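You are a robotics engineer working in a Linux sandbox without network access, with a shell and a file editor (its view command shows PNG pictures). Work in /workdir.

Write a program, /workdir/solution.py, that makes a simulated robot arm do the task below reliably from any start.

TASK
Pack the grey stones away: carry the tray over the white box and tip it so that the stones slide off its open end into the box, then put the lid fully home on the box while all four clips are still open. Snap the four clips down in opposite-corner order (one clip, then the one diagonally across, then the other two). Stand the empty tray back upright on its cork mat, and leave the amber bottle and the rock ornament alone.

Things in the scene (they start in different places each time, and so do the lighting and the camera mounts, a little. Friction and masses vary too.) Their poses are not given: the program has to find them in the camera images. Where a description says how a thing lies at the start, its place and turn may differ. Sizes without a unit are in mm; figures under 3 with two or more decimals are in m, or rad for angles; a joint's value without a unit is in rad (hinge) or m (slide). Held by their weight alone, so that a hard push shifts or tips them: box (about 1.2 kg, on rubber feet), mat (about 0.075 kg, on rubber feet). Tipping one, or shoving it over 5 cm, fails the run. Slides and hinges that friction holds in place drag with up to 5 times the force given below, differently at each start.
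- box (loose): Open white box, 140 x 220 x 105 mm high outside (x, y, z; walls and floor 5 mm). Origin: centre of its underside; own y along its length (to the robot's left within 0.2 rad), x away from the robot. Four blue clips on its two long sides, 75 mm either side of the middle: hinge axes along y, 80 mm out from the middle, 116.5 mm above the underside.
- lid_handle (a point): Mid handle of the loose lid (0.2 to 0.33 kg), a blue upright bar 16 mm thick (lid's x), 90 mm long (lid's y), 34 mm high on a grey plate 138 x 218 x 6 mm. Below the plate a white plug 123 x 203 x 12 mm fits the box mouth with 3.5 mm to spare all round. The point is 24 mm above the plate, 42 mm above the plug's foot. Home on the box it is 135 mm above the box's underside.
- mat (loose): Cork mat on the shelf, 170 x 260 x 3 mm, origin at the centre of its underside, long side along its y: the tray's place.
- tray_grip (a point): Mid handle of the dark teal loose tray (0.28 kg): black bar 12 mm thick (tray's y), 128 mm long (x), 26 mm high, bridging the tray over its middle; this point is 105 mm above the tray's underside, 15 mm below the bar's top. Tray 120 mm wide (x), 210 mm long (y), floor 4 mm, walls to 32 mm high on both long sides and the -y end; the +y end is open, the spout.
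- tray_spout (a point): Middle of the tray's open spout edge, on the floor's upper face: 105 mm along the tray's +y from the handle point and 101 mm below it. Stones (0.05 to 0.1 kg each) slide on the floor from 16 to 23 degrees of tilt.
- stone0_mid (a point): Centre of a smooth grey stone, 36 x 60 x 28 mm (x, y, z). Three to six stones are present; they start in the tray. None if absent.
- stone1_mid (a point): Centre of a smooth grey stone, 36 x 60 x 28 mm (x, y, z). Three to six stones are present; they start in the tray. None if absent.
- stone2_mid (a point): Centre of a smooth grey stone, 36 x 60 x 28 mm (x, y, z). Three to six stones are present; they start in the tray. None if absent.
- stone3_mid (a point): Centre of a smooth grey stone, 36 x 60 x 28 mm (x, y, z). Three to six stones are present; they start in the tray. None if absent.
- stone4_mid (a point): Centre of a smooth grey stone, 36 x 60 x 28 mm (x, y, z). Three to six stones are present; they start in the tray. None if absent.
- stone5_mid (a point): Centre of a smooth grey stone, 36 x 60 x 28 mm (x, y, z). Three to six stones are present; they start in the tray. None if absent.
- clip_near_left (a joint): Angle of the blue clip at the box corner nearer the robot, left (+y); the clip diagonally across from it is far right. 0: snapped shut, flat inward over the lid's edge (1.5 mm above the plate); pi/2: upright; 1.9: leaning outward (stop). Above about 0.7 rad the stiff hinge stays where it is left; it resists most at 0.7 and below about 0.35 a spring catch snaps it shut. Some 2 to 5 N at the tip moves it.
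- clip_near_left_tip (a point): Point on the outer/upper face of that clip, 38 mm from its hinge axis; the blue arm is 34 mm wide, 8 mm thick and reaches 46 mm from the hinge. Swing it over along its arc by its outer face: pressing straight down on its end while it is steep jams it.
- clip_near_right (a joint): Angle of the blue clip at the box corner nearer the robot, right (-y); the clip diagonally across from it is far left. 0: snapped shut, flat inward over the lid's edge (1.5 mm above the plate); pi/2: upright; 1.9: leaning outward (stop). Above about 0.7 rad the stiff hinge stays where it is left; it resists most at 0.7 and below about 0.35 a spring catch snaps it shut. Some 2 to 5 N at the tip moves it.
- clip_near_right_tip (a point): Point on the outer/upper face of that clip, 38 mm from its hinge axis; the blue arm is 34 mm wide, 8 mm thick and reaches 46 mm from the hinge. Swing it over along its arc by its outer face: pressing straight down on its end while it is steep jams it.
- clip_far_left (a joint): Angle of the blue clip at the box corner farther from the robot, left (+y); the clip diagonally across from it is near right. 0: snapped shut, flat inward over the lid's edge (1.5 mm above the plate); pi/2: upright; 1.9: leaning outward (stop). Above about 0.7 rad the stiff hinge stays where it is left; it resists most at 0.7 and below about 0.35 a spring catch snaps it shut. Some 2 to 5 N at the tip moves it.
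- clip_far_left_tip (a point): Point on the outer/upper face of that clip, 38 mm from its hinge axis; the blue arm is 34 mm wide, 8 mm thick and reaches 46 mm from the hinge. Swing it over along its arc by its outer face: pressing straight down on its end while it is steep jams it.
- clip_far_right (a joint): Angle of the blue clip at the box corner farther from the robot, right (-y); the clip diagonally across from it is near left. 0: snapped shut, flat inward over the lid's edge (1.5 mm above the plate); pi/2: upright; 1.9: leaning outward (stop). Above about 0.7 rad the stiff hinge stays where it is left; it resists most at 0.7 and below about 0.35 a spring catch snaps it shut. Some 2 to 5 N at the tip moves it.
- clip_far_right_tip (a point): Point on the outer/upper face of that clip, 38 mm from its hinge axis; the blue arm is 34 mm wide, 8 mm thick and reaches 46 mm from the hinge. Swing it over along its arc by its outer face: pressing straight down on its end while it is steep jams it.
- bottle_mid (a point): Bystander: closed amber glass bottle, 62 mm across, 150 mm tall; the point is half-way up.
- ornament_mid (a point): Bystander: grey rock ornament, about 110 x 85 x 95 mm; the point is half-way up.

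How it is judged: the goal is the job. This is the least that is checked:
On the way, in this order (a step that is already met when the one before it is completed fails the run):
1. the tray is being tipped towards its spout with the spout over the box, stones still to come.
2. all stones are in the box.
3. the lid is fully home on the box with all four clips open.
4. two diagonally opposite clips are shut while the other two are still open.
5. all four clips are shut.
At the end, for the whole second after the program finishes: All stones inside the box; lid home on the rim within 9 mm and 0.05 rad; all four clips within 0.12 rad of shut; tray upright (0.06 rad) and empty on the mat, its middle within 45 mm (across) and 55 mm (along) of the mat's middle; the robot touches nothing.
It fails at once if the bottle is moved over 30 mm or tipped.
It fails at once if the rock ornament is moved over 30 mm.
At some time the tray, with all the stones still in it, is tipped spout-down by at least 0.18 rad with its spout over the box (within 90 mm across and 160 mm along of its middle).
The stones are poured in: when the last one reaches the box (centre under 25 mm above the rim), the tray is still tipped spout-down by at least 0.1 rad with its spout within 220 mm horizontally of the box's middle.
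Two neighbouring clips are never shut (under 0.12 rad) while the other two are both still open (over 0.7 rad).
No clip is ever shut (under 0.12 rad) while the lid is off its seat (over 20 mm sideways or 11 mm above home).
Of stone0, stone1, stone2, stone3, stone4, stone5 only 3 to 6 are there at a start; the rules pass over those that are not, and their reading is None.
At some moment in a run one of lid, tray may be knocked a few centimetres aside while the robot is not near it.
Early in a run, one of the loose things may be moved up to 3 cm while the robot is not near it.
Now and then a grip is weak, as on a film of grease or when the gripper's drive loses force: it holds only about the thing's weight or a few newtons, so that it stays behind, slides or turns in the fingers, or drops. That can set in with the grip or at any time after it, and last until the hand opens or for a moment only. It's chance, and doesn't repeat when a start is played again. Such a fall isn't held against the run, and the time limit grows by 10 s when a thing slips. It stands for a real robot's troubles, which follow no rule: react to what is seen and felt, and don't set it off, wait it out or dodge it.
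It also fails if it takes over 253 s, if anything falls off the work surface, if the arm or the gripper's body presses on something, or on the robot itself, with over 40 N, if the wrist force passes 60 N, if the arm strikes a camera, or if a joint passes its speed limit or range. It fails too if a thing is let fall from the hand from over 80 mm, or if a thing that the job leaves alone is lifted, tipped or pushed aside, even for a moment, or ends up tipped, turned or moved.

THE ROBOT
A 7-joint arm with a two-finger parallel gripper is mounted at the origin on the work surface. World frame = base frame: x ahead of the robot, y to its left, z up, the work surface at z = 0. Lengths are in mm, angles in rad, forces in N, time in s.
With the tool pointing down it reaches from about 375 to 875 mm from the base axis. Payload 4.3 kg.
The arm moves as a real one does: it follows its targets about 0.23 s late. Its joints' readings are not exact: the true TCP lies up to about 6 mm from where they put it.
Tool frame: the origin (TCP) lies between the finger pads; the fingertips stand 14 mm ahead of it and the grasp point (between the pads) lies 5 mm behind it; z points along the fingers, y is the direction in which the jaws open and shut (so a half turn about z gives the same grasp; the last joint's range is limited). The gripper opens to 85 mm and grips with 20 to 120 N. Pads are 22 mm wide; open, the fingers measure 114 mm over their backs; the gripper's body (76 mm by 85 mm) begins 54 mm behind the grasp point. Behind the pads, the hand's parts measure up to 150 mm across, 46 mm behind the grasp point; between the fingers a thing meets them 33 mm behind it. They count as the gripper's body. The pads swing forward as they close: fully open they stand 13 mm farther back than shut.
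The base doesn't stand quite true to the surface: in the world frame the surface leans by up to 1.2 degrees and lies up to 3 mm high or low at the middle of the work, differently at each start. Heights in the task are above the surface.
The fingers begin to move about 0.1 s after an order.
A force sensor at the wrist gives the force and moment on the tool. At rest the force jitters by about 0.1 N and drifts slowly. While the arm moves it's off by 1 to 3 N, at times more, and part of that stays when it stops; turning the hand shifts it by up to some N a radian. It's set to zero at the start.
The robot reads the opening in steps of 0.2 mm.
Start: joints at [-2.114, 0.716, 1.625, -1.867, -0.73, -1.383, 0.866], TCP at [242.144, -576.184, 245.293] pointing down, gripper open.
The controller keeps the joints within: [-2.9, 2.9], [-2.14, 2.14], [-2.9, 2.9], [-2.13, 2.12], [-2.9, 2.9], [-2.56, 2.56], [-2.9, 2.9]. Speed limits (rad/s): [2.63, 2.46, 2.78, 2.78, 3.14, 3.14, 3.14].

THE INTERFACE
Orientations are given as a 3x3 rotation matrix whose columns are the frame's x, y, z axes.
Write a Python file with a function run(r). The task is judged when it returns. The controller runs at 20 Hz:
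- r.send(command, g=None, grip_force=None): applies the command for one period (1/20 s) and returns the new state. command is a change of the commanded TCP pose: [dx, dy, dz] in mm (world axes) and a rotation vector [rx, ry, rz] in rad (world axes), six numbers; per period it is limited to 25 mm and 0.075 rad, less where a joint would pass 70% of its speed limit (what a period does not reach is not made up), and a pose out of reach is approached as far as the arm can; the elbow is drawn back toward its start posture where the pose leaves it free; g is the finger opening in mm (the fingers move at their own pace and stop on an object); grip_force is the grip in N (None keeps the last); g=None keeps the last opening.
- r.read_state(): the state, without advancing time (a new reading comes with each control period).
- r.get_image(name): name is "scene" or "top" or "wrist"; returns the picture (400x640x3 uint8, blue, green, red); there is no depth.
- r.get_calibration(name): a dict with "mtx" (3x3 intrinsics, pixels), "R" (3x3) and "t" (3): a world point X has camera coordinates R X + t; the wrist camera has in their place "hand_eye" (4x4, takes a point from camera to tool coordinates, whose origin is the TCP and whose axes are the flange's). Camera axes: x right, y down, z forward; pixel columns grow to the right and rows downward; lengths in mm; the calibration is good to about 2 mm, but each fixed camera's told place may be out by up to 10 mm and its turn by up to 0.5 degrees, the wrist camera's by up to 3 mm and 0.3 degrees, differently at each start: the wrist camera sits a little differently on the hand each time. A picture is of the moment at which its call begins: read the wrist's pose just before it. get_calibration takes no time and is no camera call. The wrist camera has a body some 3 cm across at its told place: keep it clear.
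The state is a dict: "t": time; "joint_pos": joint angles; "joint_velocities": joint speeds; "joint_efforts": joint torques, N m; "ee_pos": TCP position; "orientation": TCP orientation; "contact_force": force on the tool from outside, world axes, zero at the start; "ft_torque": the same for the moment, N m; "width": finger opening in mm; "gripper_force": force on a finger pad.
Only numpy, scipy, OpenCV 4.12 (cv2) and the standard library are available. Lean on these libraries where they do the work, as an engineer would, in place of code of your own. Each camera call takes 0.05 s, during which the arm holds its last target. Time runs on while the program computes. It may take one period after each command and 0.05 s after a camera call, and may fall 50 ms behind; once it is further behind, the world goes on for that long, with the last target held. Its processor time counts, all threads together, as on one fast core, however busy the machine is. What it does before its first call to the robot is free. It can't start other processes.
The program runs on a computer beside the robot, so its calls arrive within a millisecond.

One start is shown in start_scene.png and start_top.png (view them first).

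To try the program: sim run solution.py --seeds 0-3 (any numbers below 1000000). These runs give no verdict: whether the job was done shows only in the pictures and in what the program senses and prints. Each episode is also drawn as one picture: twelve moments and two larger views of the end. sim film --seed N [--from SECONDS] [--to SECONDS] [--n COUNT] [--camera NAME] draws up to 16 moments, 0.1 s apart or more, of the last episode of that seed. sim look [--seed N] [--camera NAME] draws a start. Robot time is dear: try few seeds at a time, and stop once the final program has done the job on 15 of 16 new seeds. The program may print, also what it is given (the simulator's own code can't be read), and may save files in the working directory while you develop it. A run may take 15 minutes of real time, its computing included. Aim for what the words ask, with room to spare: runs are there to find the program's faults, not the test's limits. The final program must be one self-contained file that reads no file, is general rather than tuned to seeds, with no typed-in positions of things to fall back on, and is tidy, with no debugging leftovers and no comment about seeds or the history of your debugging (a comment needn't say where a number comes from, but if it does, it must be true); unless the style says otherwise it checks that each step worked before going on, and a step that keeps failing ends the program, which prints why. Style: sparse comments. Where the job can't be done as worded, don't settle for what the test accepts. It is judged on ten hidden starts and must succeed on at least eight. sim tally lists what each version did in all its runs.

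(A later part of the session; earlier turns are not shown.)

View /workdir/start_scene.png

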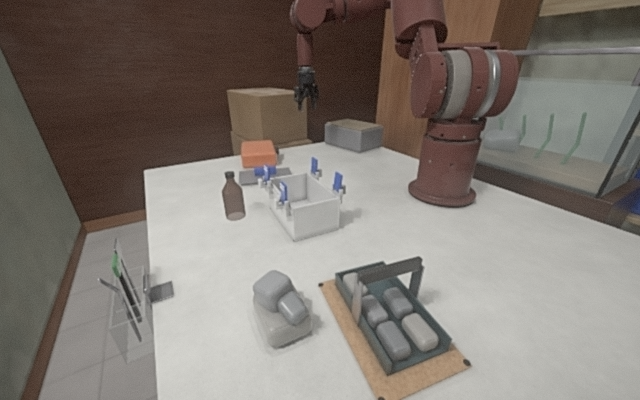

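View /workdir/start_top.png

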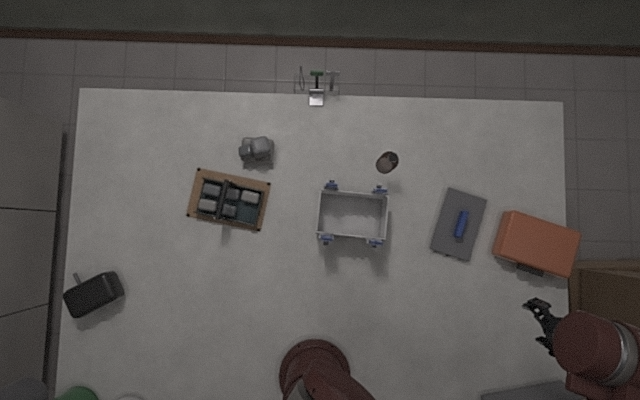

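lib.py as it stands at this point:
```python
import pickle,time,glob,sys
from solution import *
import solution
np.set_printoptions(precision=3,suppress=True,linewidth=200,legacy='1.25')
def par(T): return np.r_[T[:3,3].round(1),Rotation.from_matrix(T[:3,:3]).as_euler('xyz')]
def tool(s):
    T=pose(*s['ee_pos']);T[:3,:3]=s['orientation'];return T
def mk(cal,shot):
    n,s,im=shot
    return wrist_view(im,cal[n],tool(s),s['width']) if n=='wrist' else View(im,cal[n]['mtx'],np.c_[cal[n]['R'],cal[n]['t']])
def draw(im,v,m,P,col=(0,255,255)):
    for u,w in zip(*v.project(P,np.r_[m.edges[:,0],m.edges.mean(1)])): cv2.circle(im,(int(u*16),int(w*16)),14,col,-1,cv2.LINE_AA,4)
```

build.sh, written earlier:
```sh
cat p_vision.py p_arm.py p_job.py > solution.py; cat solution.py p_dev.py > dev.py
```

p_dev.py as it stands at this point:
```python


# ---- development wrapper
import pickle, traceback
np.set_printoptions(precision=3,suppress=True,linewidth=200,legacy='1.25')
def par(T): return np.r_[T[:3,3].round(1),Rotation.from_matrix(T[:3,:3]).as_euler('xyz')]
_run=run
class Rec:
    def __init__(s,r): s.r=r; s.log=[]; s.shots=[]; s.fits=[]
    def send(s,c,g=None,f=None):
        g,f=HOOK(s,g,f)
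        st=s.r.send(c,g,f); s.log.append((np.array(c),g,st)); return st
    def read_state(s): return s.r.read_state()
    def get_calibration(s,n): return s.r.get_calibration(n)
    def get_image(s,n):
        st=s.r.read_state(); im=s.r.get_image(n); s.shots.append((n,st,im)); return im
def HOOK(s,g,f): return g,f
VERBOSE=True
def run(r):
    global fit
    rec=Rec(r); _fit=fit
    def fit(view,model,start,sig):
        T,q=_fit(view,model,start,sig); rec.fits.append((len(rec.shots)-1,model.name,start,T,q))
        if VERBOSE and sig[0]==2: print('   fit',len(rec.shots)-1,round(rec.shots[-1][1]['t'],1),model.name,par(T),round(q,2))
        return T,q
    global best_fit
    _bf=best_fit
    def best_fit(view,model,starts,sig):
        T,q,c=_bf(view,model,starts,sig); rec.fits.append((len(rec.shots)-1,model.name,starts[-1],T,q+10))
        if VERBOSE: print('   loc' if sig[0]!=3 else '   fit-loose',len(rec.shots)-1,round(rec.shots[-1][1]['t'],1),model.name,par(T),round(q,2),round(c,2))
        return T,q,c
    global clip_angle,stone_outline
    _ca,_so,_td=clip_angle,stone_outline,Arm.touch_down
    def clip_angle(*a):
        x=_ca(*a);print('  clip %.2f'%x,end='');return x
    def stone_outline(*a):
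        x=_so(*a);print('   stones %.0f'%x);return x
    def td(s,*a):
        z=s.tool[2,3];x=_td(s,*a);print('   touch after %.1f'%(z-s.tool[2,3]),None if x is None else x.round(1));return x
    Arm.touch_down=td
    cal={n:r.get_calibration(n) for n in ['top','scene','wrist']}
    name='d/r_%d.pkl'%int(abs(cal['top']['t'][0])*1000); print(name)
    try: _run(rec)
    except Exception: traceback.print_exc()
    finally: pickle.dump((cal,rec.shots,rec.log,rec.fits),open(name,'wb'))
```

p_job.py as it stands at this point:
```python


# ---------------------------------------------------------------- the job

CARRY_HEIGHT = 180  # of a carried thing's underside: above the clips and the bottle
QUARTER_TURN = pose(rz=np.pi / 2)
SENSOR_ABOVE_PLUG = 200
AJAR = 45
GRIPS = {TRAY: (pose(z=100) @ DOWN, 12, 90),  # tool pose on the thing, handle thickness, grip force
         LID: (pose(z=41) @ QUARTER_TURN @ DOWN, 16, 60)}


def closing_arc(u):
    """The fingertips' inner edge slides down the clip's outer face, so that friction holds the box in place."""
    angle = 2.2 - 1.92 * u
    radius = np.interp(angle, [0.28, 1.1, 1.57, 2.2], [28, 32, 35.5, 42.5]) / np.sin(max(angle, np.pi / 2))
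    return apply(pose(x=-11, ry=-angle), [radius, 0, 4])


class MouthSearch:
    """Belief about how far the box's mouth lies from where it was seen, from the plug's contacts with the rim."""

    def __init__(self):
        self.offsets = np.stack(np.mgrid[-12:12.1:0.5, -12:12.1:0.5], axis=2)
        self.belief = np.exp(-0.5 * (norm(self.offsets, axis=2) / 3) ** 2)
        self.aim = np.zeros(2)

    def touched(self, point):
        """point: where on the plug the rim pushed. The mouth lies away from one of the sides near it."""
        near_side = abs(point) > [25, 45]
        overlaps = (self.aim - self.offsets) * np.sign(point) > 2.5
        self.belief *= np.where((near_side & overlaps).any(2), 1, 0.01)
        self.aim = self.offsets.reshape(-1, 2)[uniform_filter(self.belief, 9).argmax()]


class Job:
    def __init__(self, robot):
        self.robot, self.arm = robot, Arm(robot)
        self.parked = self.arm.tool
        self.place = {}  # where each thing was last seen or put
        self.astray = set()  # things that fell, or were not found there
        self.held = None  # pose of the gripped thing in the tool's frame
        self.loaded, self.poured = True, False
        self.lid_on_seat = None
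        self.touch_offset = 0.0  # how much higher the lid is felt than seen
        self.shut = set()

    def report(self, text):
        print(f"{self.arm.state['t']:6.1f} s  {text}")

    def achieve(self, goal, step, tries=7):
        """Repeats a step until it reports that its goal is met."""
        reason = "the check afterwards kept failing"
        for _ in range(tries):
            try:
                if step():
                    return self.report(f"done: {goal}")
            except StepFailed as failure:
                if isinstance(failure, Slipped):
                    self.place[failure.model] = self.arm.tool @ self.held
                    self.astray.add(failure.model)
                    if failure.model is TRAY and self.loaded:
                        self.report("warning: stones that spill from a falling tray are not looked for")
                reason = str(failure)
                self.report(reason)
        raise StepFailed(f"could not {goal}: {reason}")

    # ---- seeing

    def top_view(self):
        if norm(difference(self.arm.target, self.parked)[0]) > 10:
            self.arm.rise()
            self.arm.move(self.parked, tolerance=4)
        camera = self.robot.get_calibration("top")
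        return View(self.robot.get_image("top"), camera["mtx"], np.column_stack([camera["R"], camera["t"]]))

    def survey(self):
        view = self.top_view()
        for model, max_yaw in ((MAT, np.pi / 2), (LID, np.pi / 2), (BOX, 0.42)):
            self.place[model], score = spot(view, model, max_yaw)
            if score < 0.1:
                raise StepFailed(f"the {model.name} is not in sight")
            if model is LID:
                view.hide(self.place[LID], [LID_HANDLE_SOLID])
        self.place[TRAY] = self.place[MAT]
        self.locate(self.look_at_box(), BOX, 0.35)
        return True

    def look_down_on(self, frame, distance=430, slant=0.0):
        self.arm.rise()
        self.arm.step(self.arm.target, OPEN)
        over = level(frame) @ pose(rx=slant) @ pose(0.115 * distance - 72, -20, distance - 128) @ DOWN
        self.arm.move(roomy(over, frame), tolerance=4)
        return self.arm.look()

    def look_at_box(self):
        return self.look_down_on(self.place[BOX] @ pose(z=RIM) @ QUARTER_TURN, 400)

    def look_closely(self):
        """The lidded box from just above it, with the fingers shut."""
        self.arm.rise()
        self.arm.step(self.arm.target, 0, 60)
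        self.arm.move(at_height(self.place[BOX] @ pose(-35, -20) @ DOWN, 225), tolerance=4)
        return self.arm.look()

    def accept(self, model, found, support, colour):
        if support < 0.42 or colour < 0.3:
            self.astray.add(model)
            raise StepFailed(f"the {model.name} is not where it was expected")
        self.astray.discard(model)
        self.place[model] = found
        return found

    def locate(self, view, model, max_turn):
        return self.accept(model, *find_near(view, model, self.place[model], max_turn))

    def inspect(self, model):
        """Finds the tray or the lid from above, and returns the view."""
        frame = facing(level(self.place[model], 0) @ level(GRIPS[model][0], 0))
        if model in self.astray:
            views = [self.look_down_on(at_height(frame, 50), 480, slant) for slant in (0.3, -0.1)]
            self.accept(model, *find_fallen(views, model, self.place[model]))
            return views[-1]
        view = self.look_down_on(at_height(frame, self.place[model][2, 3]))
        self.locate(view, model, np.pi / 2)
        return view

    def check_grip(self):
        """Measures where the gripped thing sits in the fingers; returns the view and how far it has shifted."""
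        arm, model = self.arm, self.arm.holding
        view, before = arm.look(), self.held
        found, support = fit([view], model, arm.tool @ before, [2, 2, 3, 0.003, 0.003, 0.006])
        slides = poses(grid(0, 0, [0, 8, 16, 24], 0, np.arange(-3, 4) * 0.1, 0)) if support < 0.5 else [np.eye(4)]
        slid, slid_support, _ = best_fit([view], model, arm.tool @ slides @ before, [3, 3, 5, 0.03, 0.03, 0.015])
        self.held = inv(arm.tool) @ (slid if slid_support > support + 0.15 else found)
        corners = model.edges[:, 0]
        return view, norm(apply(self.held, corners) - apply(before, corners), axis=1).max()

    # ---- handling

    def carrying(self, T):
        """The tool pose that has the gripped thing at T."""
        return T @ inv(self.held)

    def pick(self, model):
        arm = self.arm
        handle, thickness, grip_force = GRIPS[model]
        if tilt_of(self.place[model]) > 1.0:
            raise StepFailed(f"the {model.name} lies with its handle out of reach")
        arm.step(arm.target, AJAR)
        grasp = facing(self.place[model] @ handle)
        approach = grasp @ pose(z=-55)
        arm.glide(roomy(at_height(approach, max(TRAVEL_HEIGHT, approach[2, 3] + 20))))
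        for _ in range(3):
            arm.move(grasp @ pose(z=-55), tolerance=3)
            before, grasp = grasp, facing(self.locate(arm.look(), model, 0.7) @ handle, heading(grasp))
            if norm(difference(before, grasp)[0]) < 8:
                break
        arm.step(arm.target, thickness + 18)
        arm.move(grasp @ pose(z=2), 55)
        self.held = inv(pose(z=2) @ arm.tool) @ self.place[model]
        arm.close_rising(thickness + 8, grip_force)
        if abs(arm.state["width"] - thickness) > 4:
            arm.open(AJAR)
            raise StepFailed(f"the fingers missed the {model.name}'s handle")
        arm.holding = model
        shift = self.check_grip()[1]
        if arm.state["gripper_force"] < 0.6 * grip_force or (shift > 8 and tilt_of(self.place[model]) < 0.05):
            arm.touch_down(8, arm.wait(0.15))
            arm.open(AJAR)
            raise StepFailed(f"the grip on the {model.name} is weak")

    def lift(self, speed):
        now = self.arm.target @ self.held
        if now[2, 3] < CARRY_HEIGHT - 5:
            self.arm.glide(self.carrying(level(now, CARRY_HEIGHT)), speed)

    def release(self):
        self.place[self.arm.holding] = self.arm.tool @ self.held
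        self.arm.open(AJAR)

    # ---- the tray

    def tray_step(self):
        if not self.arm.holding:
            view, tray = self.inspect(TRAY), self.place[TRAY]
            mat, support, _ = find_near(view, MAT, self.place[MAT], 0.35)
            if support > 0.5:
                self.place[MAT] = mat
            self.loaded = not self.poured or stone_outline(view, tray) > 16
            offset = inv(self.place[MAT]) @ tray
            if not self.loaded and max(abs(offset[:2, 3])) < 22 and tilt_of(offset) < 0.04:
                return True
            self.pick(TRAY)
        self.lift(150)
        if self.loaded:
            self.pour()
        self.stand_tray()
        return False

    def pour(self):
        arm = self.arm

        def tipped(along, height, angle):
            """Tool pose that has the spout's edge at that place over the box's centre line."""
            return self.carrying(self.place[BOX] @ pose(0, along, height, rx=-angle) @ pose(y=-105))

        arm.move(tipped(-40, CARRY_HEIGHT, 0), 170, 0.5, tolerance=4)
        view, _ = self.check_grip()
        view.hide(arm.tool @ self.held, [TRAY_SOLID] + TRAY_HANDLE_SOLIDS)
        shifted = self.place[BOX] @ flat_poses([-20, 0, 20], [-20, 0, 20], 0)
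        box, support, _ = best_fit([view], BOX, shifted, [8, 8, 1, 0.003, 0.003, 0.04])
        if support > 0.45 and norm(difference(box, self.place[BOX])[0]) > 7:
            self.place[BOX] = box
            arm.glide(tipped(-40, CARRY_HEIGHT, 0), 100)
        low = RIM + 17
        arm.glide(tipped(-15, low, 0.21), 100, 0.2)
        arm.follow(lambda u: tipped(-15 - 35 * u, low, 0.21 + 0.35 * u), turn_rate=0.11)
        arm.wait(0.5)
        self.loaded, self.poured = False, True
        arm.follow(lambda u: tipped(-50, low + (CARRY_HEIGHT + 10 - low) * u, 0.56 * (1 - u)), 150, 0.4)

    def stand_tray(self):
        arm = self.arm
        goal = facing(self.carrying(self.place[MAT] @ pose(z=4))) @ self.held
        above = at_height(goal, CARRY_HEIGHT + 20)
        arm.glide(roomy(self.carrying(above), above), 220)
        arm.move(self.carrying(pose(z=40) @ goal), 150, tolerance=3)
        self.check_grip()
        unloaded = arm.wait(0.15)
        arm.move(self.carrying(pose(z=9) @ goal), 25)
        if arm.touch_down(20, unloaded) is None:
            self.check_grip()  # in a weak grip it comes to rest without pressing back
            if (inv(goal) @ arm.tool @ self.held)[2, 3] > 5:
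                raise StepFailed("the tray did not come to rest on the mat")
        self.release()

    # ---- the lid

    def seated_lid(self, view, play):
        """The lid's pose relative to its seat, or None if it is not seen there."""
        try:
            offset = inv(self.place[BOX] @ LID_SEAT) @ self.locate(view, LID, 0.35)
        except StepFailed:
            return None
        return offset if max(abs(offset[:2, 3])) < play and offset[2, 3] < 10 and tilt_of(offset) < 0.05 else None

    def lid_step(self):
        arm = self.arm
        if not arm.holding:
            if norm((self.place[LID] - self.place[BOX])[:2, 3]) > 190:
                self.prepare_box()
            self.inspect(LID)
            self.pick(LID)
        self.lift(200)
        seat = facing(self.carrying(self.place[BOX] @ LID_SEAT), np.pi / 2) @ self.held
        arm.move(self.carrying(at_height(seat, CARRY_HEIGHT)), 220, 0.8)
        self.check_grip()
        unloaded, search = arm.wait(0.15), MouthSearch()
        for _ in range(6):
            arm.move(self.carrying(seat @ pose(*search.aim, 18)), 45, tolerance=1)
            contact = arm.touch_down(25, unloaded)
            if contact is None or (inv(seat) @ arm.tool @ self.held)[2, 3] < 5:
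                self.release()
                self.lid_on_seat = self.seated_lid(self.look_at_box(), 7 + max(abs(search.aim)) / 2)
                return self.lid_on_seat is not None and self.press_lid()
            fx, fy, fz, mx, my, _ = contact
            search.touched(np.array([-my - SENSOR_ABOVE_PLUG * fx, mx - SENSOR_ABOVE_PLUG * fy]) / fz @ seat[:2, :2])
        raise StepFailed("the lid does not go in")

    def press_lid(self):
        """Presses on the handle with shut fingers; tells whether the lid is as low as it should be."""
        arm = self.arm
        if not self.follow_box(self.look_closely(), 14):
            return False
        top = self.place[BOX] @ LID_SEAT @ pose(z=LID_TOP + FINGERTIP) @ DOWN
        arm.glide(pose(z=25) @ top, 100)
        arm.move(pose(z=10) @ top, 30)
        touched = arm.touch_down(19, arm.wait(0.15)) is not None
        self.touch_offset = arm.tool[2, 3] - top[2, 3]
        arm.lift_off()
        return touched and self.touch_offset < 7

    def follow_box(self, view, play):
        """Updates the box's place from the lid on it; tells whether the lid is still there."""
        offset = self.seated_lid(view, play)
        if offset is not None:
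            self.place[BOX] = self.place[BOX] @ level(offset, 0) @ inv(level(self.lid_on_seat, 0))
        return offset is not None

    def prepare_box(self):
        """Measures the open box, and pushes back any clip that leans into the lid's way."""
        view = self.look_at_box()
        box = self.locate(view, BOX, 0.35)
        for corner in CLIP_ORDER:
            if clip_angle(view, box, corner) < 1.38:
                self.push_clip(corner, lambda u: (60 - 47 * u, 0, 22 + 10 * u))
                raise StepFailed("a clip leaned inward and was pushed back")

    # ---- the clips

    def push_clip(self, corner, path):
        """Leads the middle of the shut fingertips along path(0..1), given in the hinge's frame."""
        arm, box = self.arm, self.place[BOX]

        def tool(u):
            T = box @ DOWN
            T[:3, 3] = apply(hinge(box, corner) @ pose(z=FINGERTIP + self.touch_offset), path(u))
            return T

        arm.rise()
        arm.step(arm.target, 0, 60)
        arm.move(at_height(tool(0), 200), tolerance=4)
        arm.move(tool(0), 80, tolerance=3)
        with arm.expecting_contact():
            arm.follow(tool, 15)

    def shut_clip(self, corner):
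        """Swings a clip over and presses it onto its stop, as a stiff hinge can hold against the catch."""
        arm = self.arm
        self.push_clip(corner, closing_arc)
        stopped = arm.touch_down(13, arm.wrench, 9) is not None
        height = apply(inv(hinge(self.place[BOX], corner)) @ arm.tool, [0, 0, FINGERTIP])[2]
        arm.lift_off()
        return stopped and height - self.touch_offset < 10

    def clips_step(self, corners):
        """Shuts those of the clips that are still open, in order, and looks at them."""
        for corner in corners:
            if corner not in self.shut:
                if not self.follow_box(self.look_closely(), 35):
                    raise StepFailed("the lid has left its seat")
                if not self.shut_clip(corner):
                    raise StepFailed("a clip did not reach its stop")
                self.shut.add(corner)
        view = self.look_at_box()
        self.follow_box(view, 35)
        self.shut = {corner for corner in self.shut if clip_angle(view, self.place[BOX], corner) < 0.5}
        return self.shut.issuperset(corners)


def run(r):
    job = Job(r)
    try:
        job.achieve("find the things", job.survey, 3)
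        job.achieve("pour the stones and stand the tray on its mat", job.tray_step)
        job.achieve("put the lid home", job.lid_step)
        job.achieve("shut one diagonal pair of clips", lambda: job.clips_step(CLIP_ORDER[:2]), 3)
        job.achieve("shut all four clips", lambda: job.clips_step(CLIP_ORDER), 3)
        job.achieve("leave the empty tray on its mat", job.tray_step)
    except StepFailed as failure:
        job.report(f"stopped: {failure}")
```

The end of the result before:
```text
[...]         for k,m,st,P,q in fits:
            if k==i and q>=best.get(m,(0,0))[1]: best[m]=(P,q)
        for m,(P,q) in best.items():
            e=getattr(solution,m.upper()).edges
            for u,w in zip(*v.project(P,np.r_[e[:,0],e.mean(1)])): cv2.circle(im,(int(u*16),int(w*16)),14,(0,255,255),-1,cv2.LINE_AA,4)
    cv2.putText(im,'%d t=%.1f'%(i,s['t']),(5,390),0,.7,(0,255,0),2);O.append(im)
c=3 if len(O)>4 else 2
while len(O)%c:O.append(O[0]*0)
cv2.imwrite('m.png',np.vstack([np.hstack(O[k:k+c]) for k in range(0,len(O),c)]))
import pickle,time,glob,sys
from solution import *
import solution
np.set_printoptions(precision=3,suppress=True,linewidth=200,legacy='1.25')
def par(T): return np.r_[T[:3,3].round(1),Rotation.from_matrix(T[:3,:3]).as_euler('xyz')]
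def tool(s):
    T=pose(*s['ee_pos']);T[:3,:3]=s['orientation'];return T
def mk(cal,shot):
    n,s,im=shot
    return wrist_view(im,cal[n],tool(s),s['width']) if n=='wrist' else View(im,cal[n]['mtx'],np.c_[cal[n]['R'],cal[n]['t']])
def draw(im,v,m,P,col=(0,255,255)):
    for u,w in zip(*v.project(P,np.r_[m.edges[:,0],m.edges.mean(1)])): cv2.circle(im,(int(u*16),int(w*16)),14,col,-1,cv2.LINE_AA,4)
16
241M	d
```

```bash
cd /workdir && cp dev.py dev1.py && cat >> dev1.py <<'E'

def HOOK(s,g,f):
    if s.log and s.log[-1][2]['t']>72: raise SystemError('cut')
    return g,f
E
sim run dev1.py --seeds 101 | grep -v '^ *File\|^ *\^' | head -70; ls d; ls *.py
```

```text
seed 101: ran (73.33 s, 3.08 s of it while the program computed)
  peaks (forces smoothed over 0.04 s; joint_speed as a share of its limit): {'wrist_N': 6.53, 'joint_speed': 0.26}
  printed:
    Traceback (most recent call last):
    SystemError: cut
    d/r_25193.pkl
       loc 1 5.0 box [571.     92.5    -1.4    -0.004  -0.007   0.056] 0.71 0.92
       5.0 s  done: find the things
       loc 2 8.4 tray [ 451.6   -332.9      1.4     -0.005   -0.002   -0.086] 0.72 1.22
       loc 2 8.4 mat [ 465.7   -346.1     -2.5      0.001   -0.007   -0.06 ] 0.79 0.69
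       loc 3 11.2 tray [ 453.2   -332.3      2.5     -0.004   -0.02    -0.085] 0.69 0.98
       fit 4 15.0 tray [ 453.2   -331.9     12.5     -0.003   -0.019   -0.084] 0.68
       fit-loose 4 15.0 tray [ 453.    -332.4     12.4      0.015   -0.015   -0.086] 0.71 0.84
       fit 5 18.9 tray [579.4   -52.    179.9    -0.004  -0.01    0.057] 0.77
       fit-loose 5 18.9 tray [579.4   -51.5   180.     -0.018  -0.01    0.058] 0.79 0.92
       loc 5 18.9 box [565.3    96.     -2.4    -0.005  -0.008   0.058] 0.75 0.71
       fit 6 28.7 tray [ 465.8   -346.5     42.3      0.      -0.007   -0.057] 0.69
       fit-loose 6 28.7 tray [ 465.9   -346.      42.4     -0.014   -0.007   -0.056] 0.73 1.05
       touch after 6.8 [-1.1  2.2  4.3  3.1 63.  -5.5]
       loc 7 35.9 tray [ 464.    -347.2      1.9     -0.004   -0.      -0.063] 0.78 1.38
       loc 7 35.9 mat [ 465.5   -345.7     -2.2     -0.004   -0.002   -0.06 ] 0.86 0.93
       stones 18
       loc 8 38.3 tray [ 465.5   -347.1      3.1     -0.005   -0.011   -0.063] 0.65 1.17
       fit 9 42.3 tray [ 466.5   -347.1      9.      -0.005   -0.01    -0.06 ] 0.67
       fit-loose 9 42.3 tray [ 466.5   -346.7      9.1     -0.02    -0.009   -0.059] 0.73 1.02
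       fit 10 45.9 tray [578.3   -52.6   179.4    -0.003  -0.009   0.057] 0.71
       fit-loose 10 45.9 tray [578.7   -52.1   179.3    -0.017  -0.022   0.058] 0.77 1.13
       loc 10 45.9 box [565.3    96.1    -2.7    -0.005  -0.008   0.058] 0.78 0.74
       fit 11 55.6 tray [ 465.8   -346.2     42.7     -0.005   -0.004   -0.06 ] 0.68
       fit-loose 11 55.6 tray [ 466.3   -345.7     42.7     -0.019   -0.017   -0.058] 0.74 1.03
       touch after 7.9 [ -1.4   1.3   8.2 159.7 289.5   9.7]
       loc 12 63.3 tray [ 464.4   -346.6      1.9     -0.006   -0.003   -0.062] 0.77 1.4
       loc 12 63.3 mat [ 465.5   -345.9     -2.3     -0.005   -0.004   -0.061] 0.85 0.94
       stones 20
       loc 13 65.6 tray [ 465.7   -346.5      3.1     -0.005   -0.009   -0.065] 0.66 1.16
       fit 14 69.8 tray [ 466.    -346.3     13.8     -0.006   -0.008   -0.063] 0.7
       fit-loose 14 69.8 tray [ 466.5   -345.9     13.7     -0.021   -0.021   -0.061] 0.74 1.03
seed 101 drawn, picture: /workdir/pics/film_41_101.png
1 run
p1_19444.pkl
r_11223.pkl
r_13961.pkl
r_15865.pkl
r_16870.pkl
r_17883.pkl
r_19444.pkl
r_2140.pkl
r_23882.pkl
r_25193.pkl
r_30833.pkl
r_32177.pkl
r_32605.pkl
r_33991.pkl
r_5057.pkl
r_8060.pkl
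r_9691.pkl
clipf.py
clipg.py
dev.py
dev1.py
drop_a.py
drop_b.py
drop_c.py
drop_d.py
drop_e.py
kin.py
km.py
km2.py
lean.py
lib.py
p_arm.py
p_dev.py
p_job.py
p_vision.py
pk.py
probe0.py
probe1.py
show.py
solution.py
sur.py
t1.py
t2.py
t3.py
t4.py
t5.py
t6.py
t7.py
t8.py
t9.py
tr.py
```

```bash
cd /workdir && cat > st.py <<'E'
from lib import *
import os
# collect every overhead tray view (those that also have a mat fit)
S=pickle.load(open('trayviews.pkl','rb')) if os.path.exists('trayviews.pkl') else {}
for f in sorted(glob.glob('d/r_*.pkl')):
    cal,shots,log,fits=pickle.load(open(f,'rb'))
    mats={k for k,m,*_ in fits if m=='mat'}
    first=True
    for k in sorted(mats):
        Ts=[P for kk,m,st,P,q in fits if kk==k and m=='tray' and q>5]
        if Ts: S[(f,k,round(shots[k][1]['t'],1))]=(cal,shots[k],Ts[-1])
pickle.dump(S,open('trayviews.pkl','wb'))
O=[]
for key,(cal,shot,T) in S.items():
    v=mk(cal,shot); s=stone_outline(v,T)
    ys,xs=np.mgrid[-70:70:1.,-115:115:1.]
    u,w=v.project(T,np.c_[ys.ravel(),xs.ravel(),np.full(xs.size,4)])
    im=cv2.remap(shot[2],u.reshape(xs.shape),w.reshape(xs.shape),cv2.INTER_LINEAR)
    cv2.putText(im,'%s %d t%.0f s%.0f'%(key[0][4:-4],key[1],key[2],s),(2,12),0,.45,(0,0,255),1);O.append(im)
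while len(O)%7:O.append(O[0]*0)
cv2.imwrite('m.png',np.vstack([np.hstack(O[k:k+7]) for k in range(0,len(O),7)]))
E
python3 st.py
```

View /workdir/m.png

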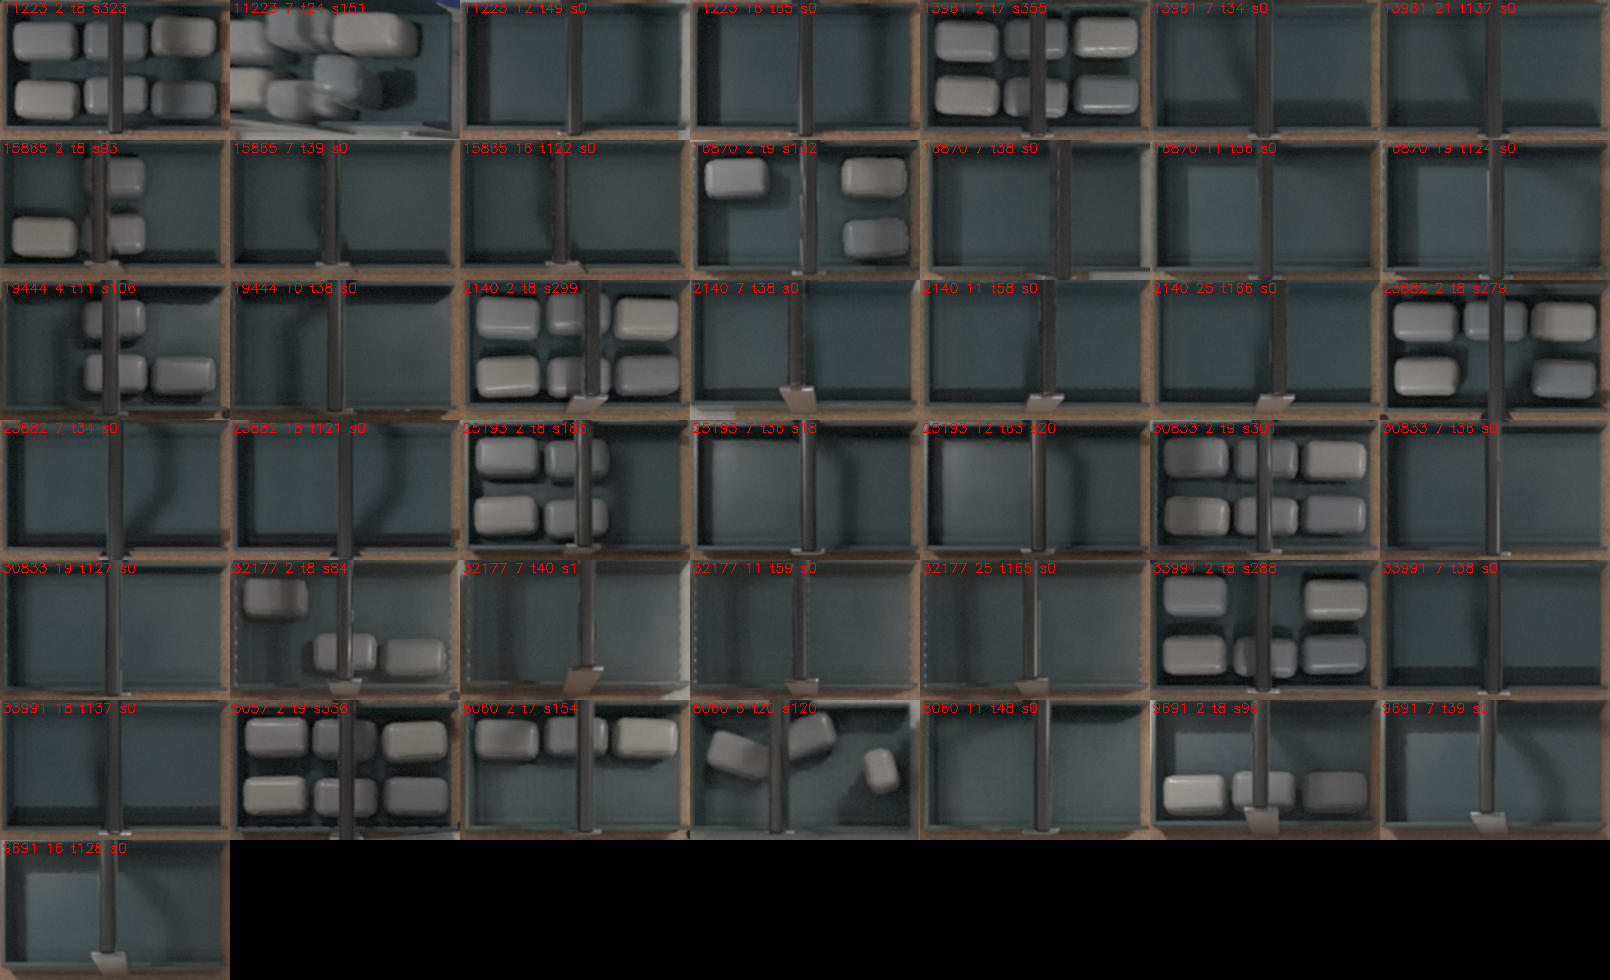

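```bash
cd /workdir && cat > st2.py <<'E'
from lib import *
S=pickle.load(open('trayviews.pkl','rb'))
def stone_map(view, tray):
    floor = grid(np.arange(-56, 57, 2), np.arange(-104, 105, 2), 22)
    red = view.sample(view.image[..., 2].copy(), tray, floor).reshape(57, -1)
    narrow = cv2.morphologyEx(np.sqrt(red), cv2.MORPH_TOPHAT, cv2.getStructuringElement(cv2.MORPH_ELLIPSE, (23, 23)))
    return cv2.morphologyEx(narrow, cv2.MORPH_OPEN, np.ones((9, 9)),borderValue=0)
O=[]
for key,(cal,shot,T) in S.items():
    v=mk(cal,shot); m=stone_map(v,T)
    im=cv2.cvtColor(cv2.resize(np.clip(m*800,0,255).astype(np.uint8),(228,138)),cv2.COLOR_GRAY2BGR)
    im=cv2.copyMakeBorder(im,1,1,1,1,0,value=(255,0,0))
    cv2.putText(im,'%s %d s%.0f m%.3f'%(key[0][4:-4],key[1],stone_outline(v,T),m.max()),(2,12),0,.45,(0,255,255),1);O.append(im)
while len(O)%7:O.append(O[0]*0)
cv2.imwrite('m.png',np.vstack([np.hstack(O[k:k+7]) for k in range(0,len(O),7)]))
E
python3 st2.py
```

View /workdir/m.png

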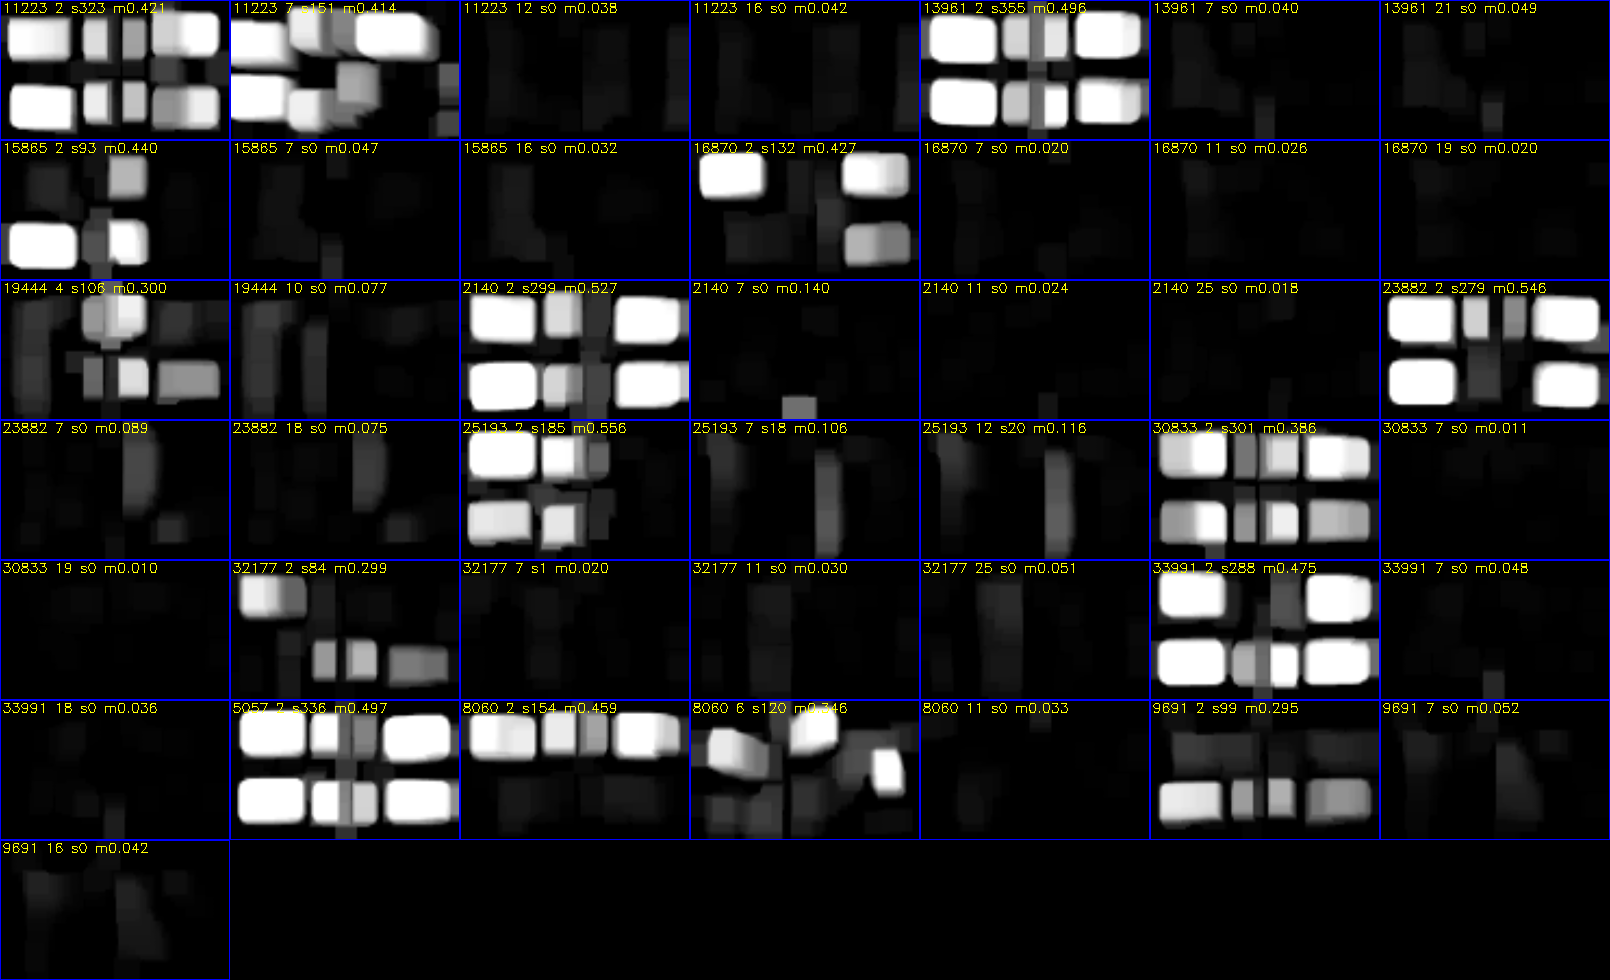

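```bash
cd /workdir && python3 - <<'E'
s=open('st2.py').read()
a=s.index('def stone_map'); b=s.index('O=[]')
s=s[:a]+'''def stone_map(view, tray):
    red = np.sqrt(view.image[..., 2])
    red = view.sample(red, tray, grid(np.arange(-52, 53, 2), np.arange(-100, 101, 2), 22)).reshape(53, -1)
    bright = np.minimum(*(cv2.morphologyEx(red, cv2.MORPH_TOPHAT, np.ones(size),borderType=cv2.BORDER_CONSTANT,borderValue=0) for size in ((1, 39), (39, 1))))
    return cv2.morphologyEx(bright, cv2.MORPH_OPEN, np.ones((11, 9)),borderValue=0)
'''+s[b:]
open('st2.py','w').write(s)
E
python3 st2.py
```

View /workdir/m.png

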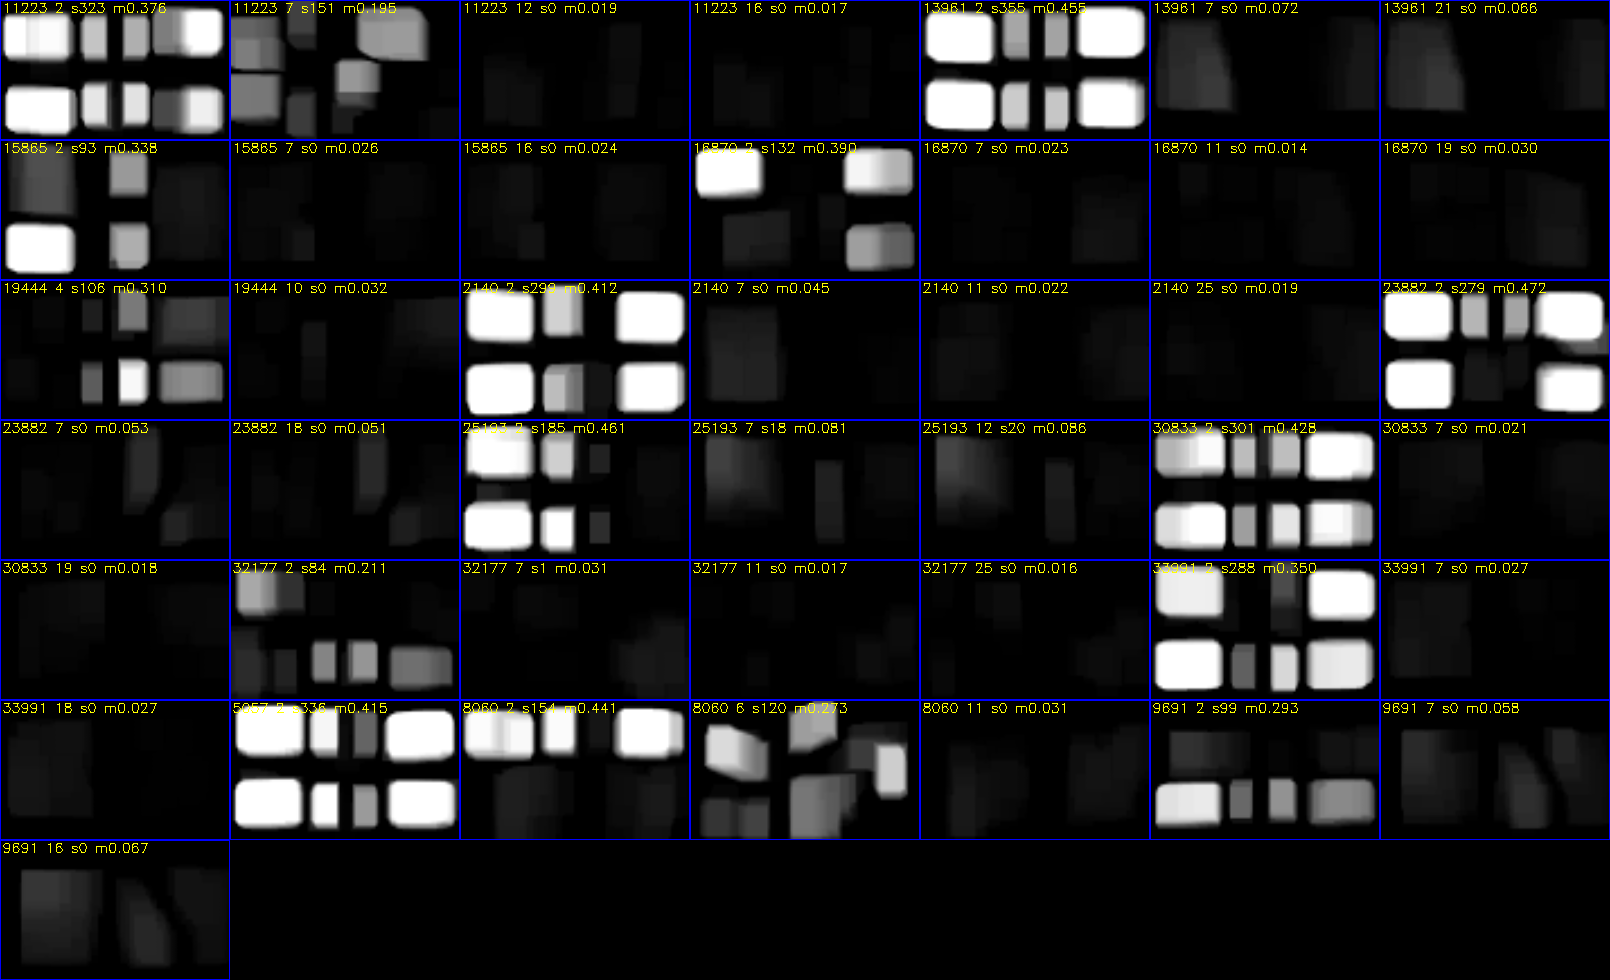

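```bash
cd /workdir && python3 - <<'E'
s=open('p_vision.py').read()
a=s.index('def stone_outline'); b=s.index('def clip_angle')
s=s[:a]+'''def stone_contrast(view, tray):
    """How much the brightest stone-sized patch in the tray stands out from the floor on all its sides."""
    floor = grid(np.arange(-52, 53, 2), np.arange(-100, 101, 2), 22)
    red = view.sample(np.sqrt(view.image[..., 2]), tray, floor).reshape(53, -1)
    larger_than_stone = np.ones((1, 39)), np.ones((39, 1)), cv2.getStructuringElement(cv2.MORPH_ELLIPSE, (23, 23))
    patches = np.min([cv2.morphologyEx(red, cv2.MORPH_TOPHAT, shape, borderValue=0) for shape in larger_than_stone], 0)
    return cv2.erode(patches, np.ones((11, 9)), borderValue=0).max()


'''+s[b:]
open('p_vision.py','w').write(s)
s=open('p_job.py').read()
s=s.replace("self.loaded = not self.poured or stone_outline(view, tray) > 16","self.loaded = not self.poured or self.stones_left(view)")
s=s.replace('''    def pour(self):
''','''    def stones_left(self, view):
        """What looks like a stone has to show from a second side too, which a reflection does not."""
        tray = self.place[TRAY]
        if stone_contrast(view, tray) < STONE_CONTRAST:
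            return False
        return stone_contrast(self.look_down_on(facing(level(tray)), slant=0.3), tray) > STONE_CONTRAST

    def pour(self):
''')
s=s.replace("AJAR = 45\n","AJAR = 45\nSTONE_CONTRAST = 0.11\n")
open('p_job.py','w').write(s)
s=open('p_dev.py').read().replace('stone_outline','stone_contrast').replace('stones %.0f','stones %.3f')
open('p_dev.py','w').write(s)
E
sh build.sh; sed -i 's/stone_outline/100*stone_contrast/' st.py; cat > st3.py <<'E'
from lib import *
S=pickle.load(open('trayviews.pkl','rb'))
print(np.sort([stone_contrast(mk(cal,shot),T) for cal,shot,T in S.values()]))
E
python3 st3.py
# staged test: force the second view for both the loaded and the empty tray
cp dev.py dev1.py && cat >> dev1.py <<'E'

_ts=Job.tray_step
def ts(self):
    if not self.arm.holding:
        v=self.inspect(TRAY); tray=self.place[TRAY]
        print('first',stone_contrast(v,tray),'second',stone_contrast(self.look_down_on(facing(level(tray)), slant=0.3), tray))
        if self.poured: raise SystemError
    return _ts(self)
Job.tray_step=ts
VERBOSE=False
E
sim run dev1.py --seeds 101 | grep -v '^ *File\|^ *[~^]' | tail -16
```

View /workdir/pics/film_40_103.png

```text
[0.007 0.01  0.01  0.01  0.01  0.011 0.012 0.012 0.013 0.013 0.014 0.016 0.016 0.017 0.018 0.019 0.02  0.025 0.026 0.029 0.032 0.035 0.036 0.051 0.053 0.057 0.059 0.195 0.211 0.262 0.27  0.281 0.334
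 0.338 0.35  0.368 0.39  0.39  0.412 0.415 0.441 0.45  0.455]
        try: _run(rec)
        job.achieve("pour the stones and stand the tray on its mat", job.tray_step)
        if step():
        if self.poured: raise SystemError
    SystemError
    d/r_25193.pkl
       5.0 s  done: find the things
       stones 0.334
       stones 0.306
    first 0.33430427 second 0.30600286
       touch after 7.7 [ -1.1   1.5   4.5  37.9 116.    3.4]
       stones 0.057
       stones 0.017
    first 0.05733776 second 0.017375767
seed 101 drawn, picture: /workdir/pics/film_42_101.png
1 run
```

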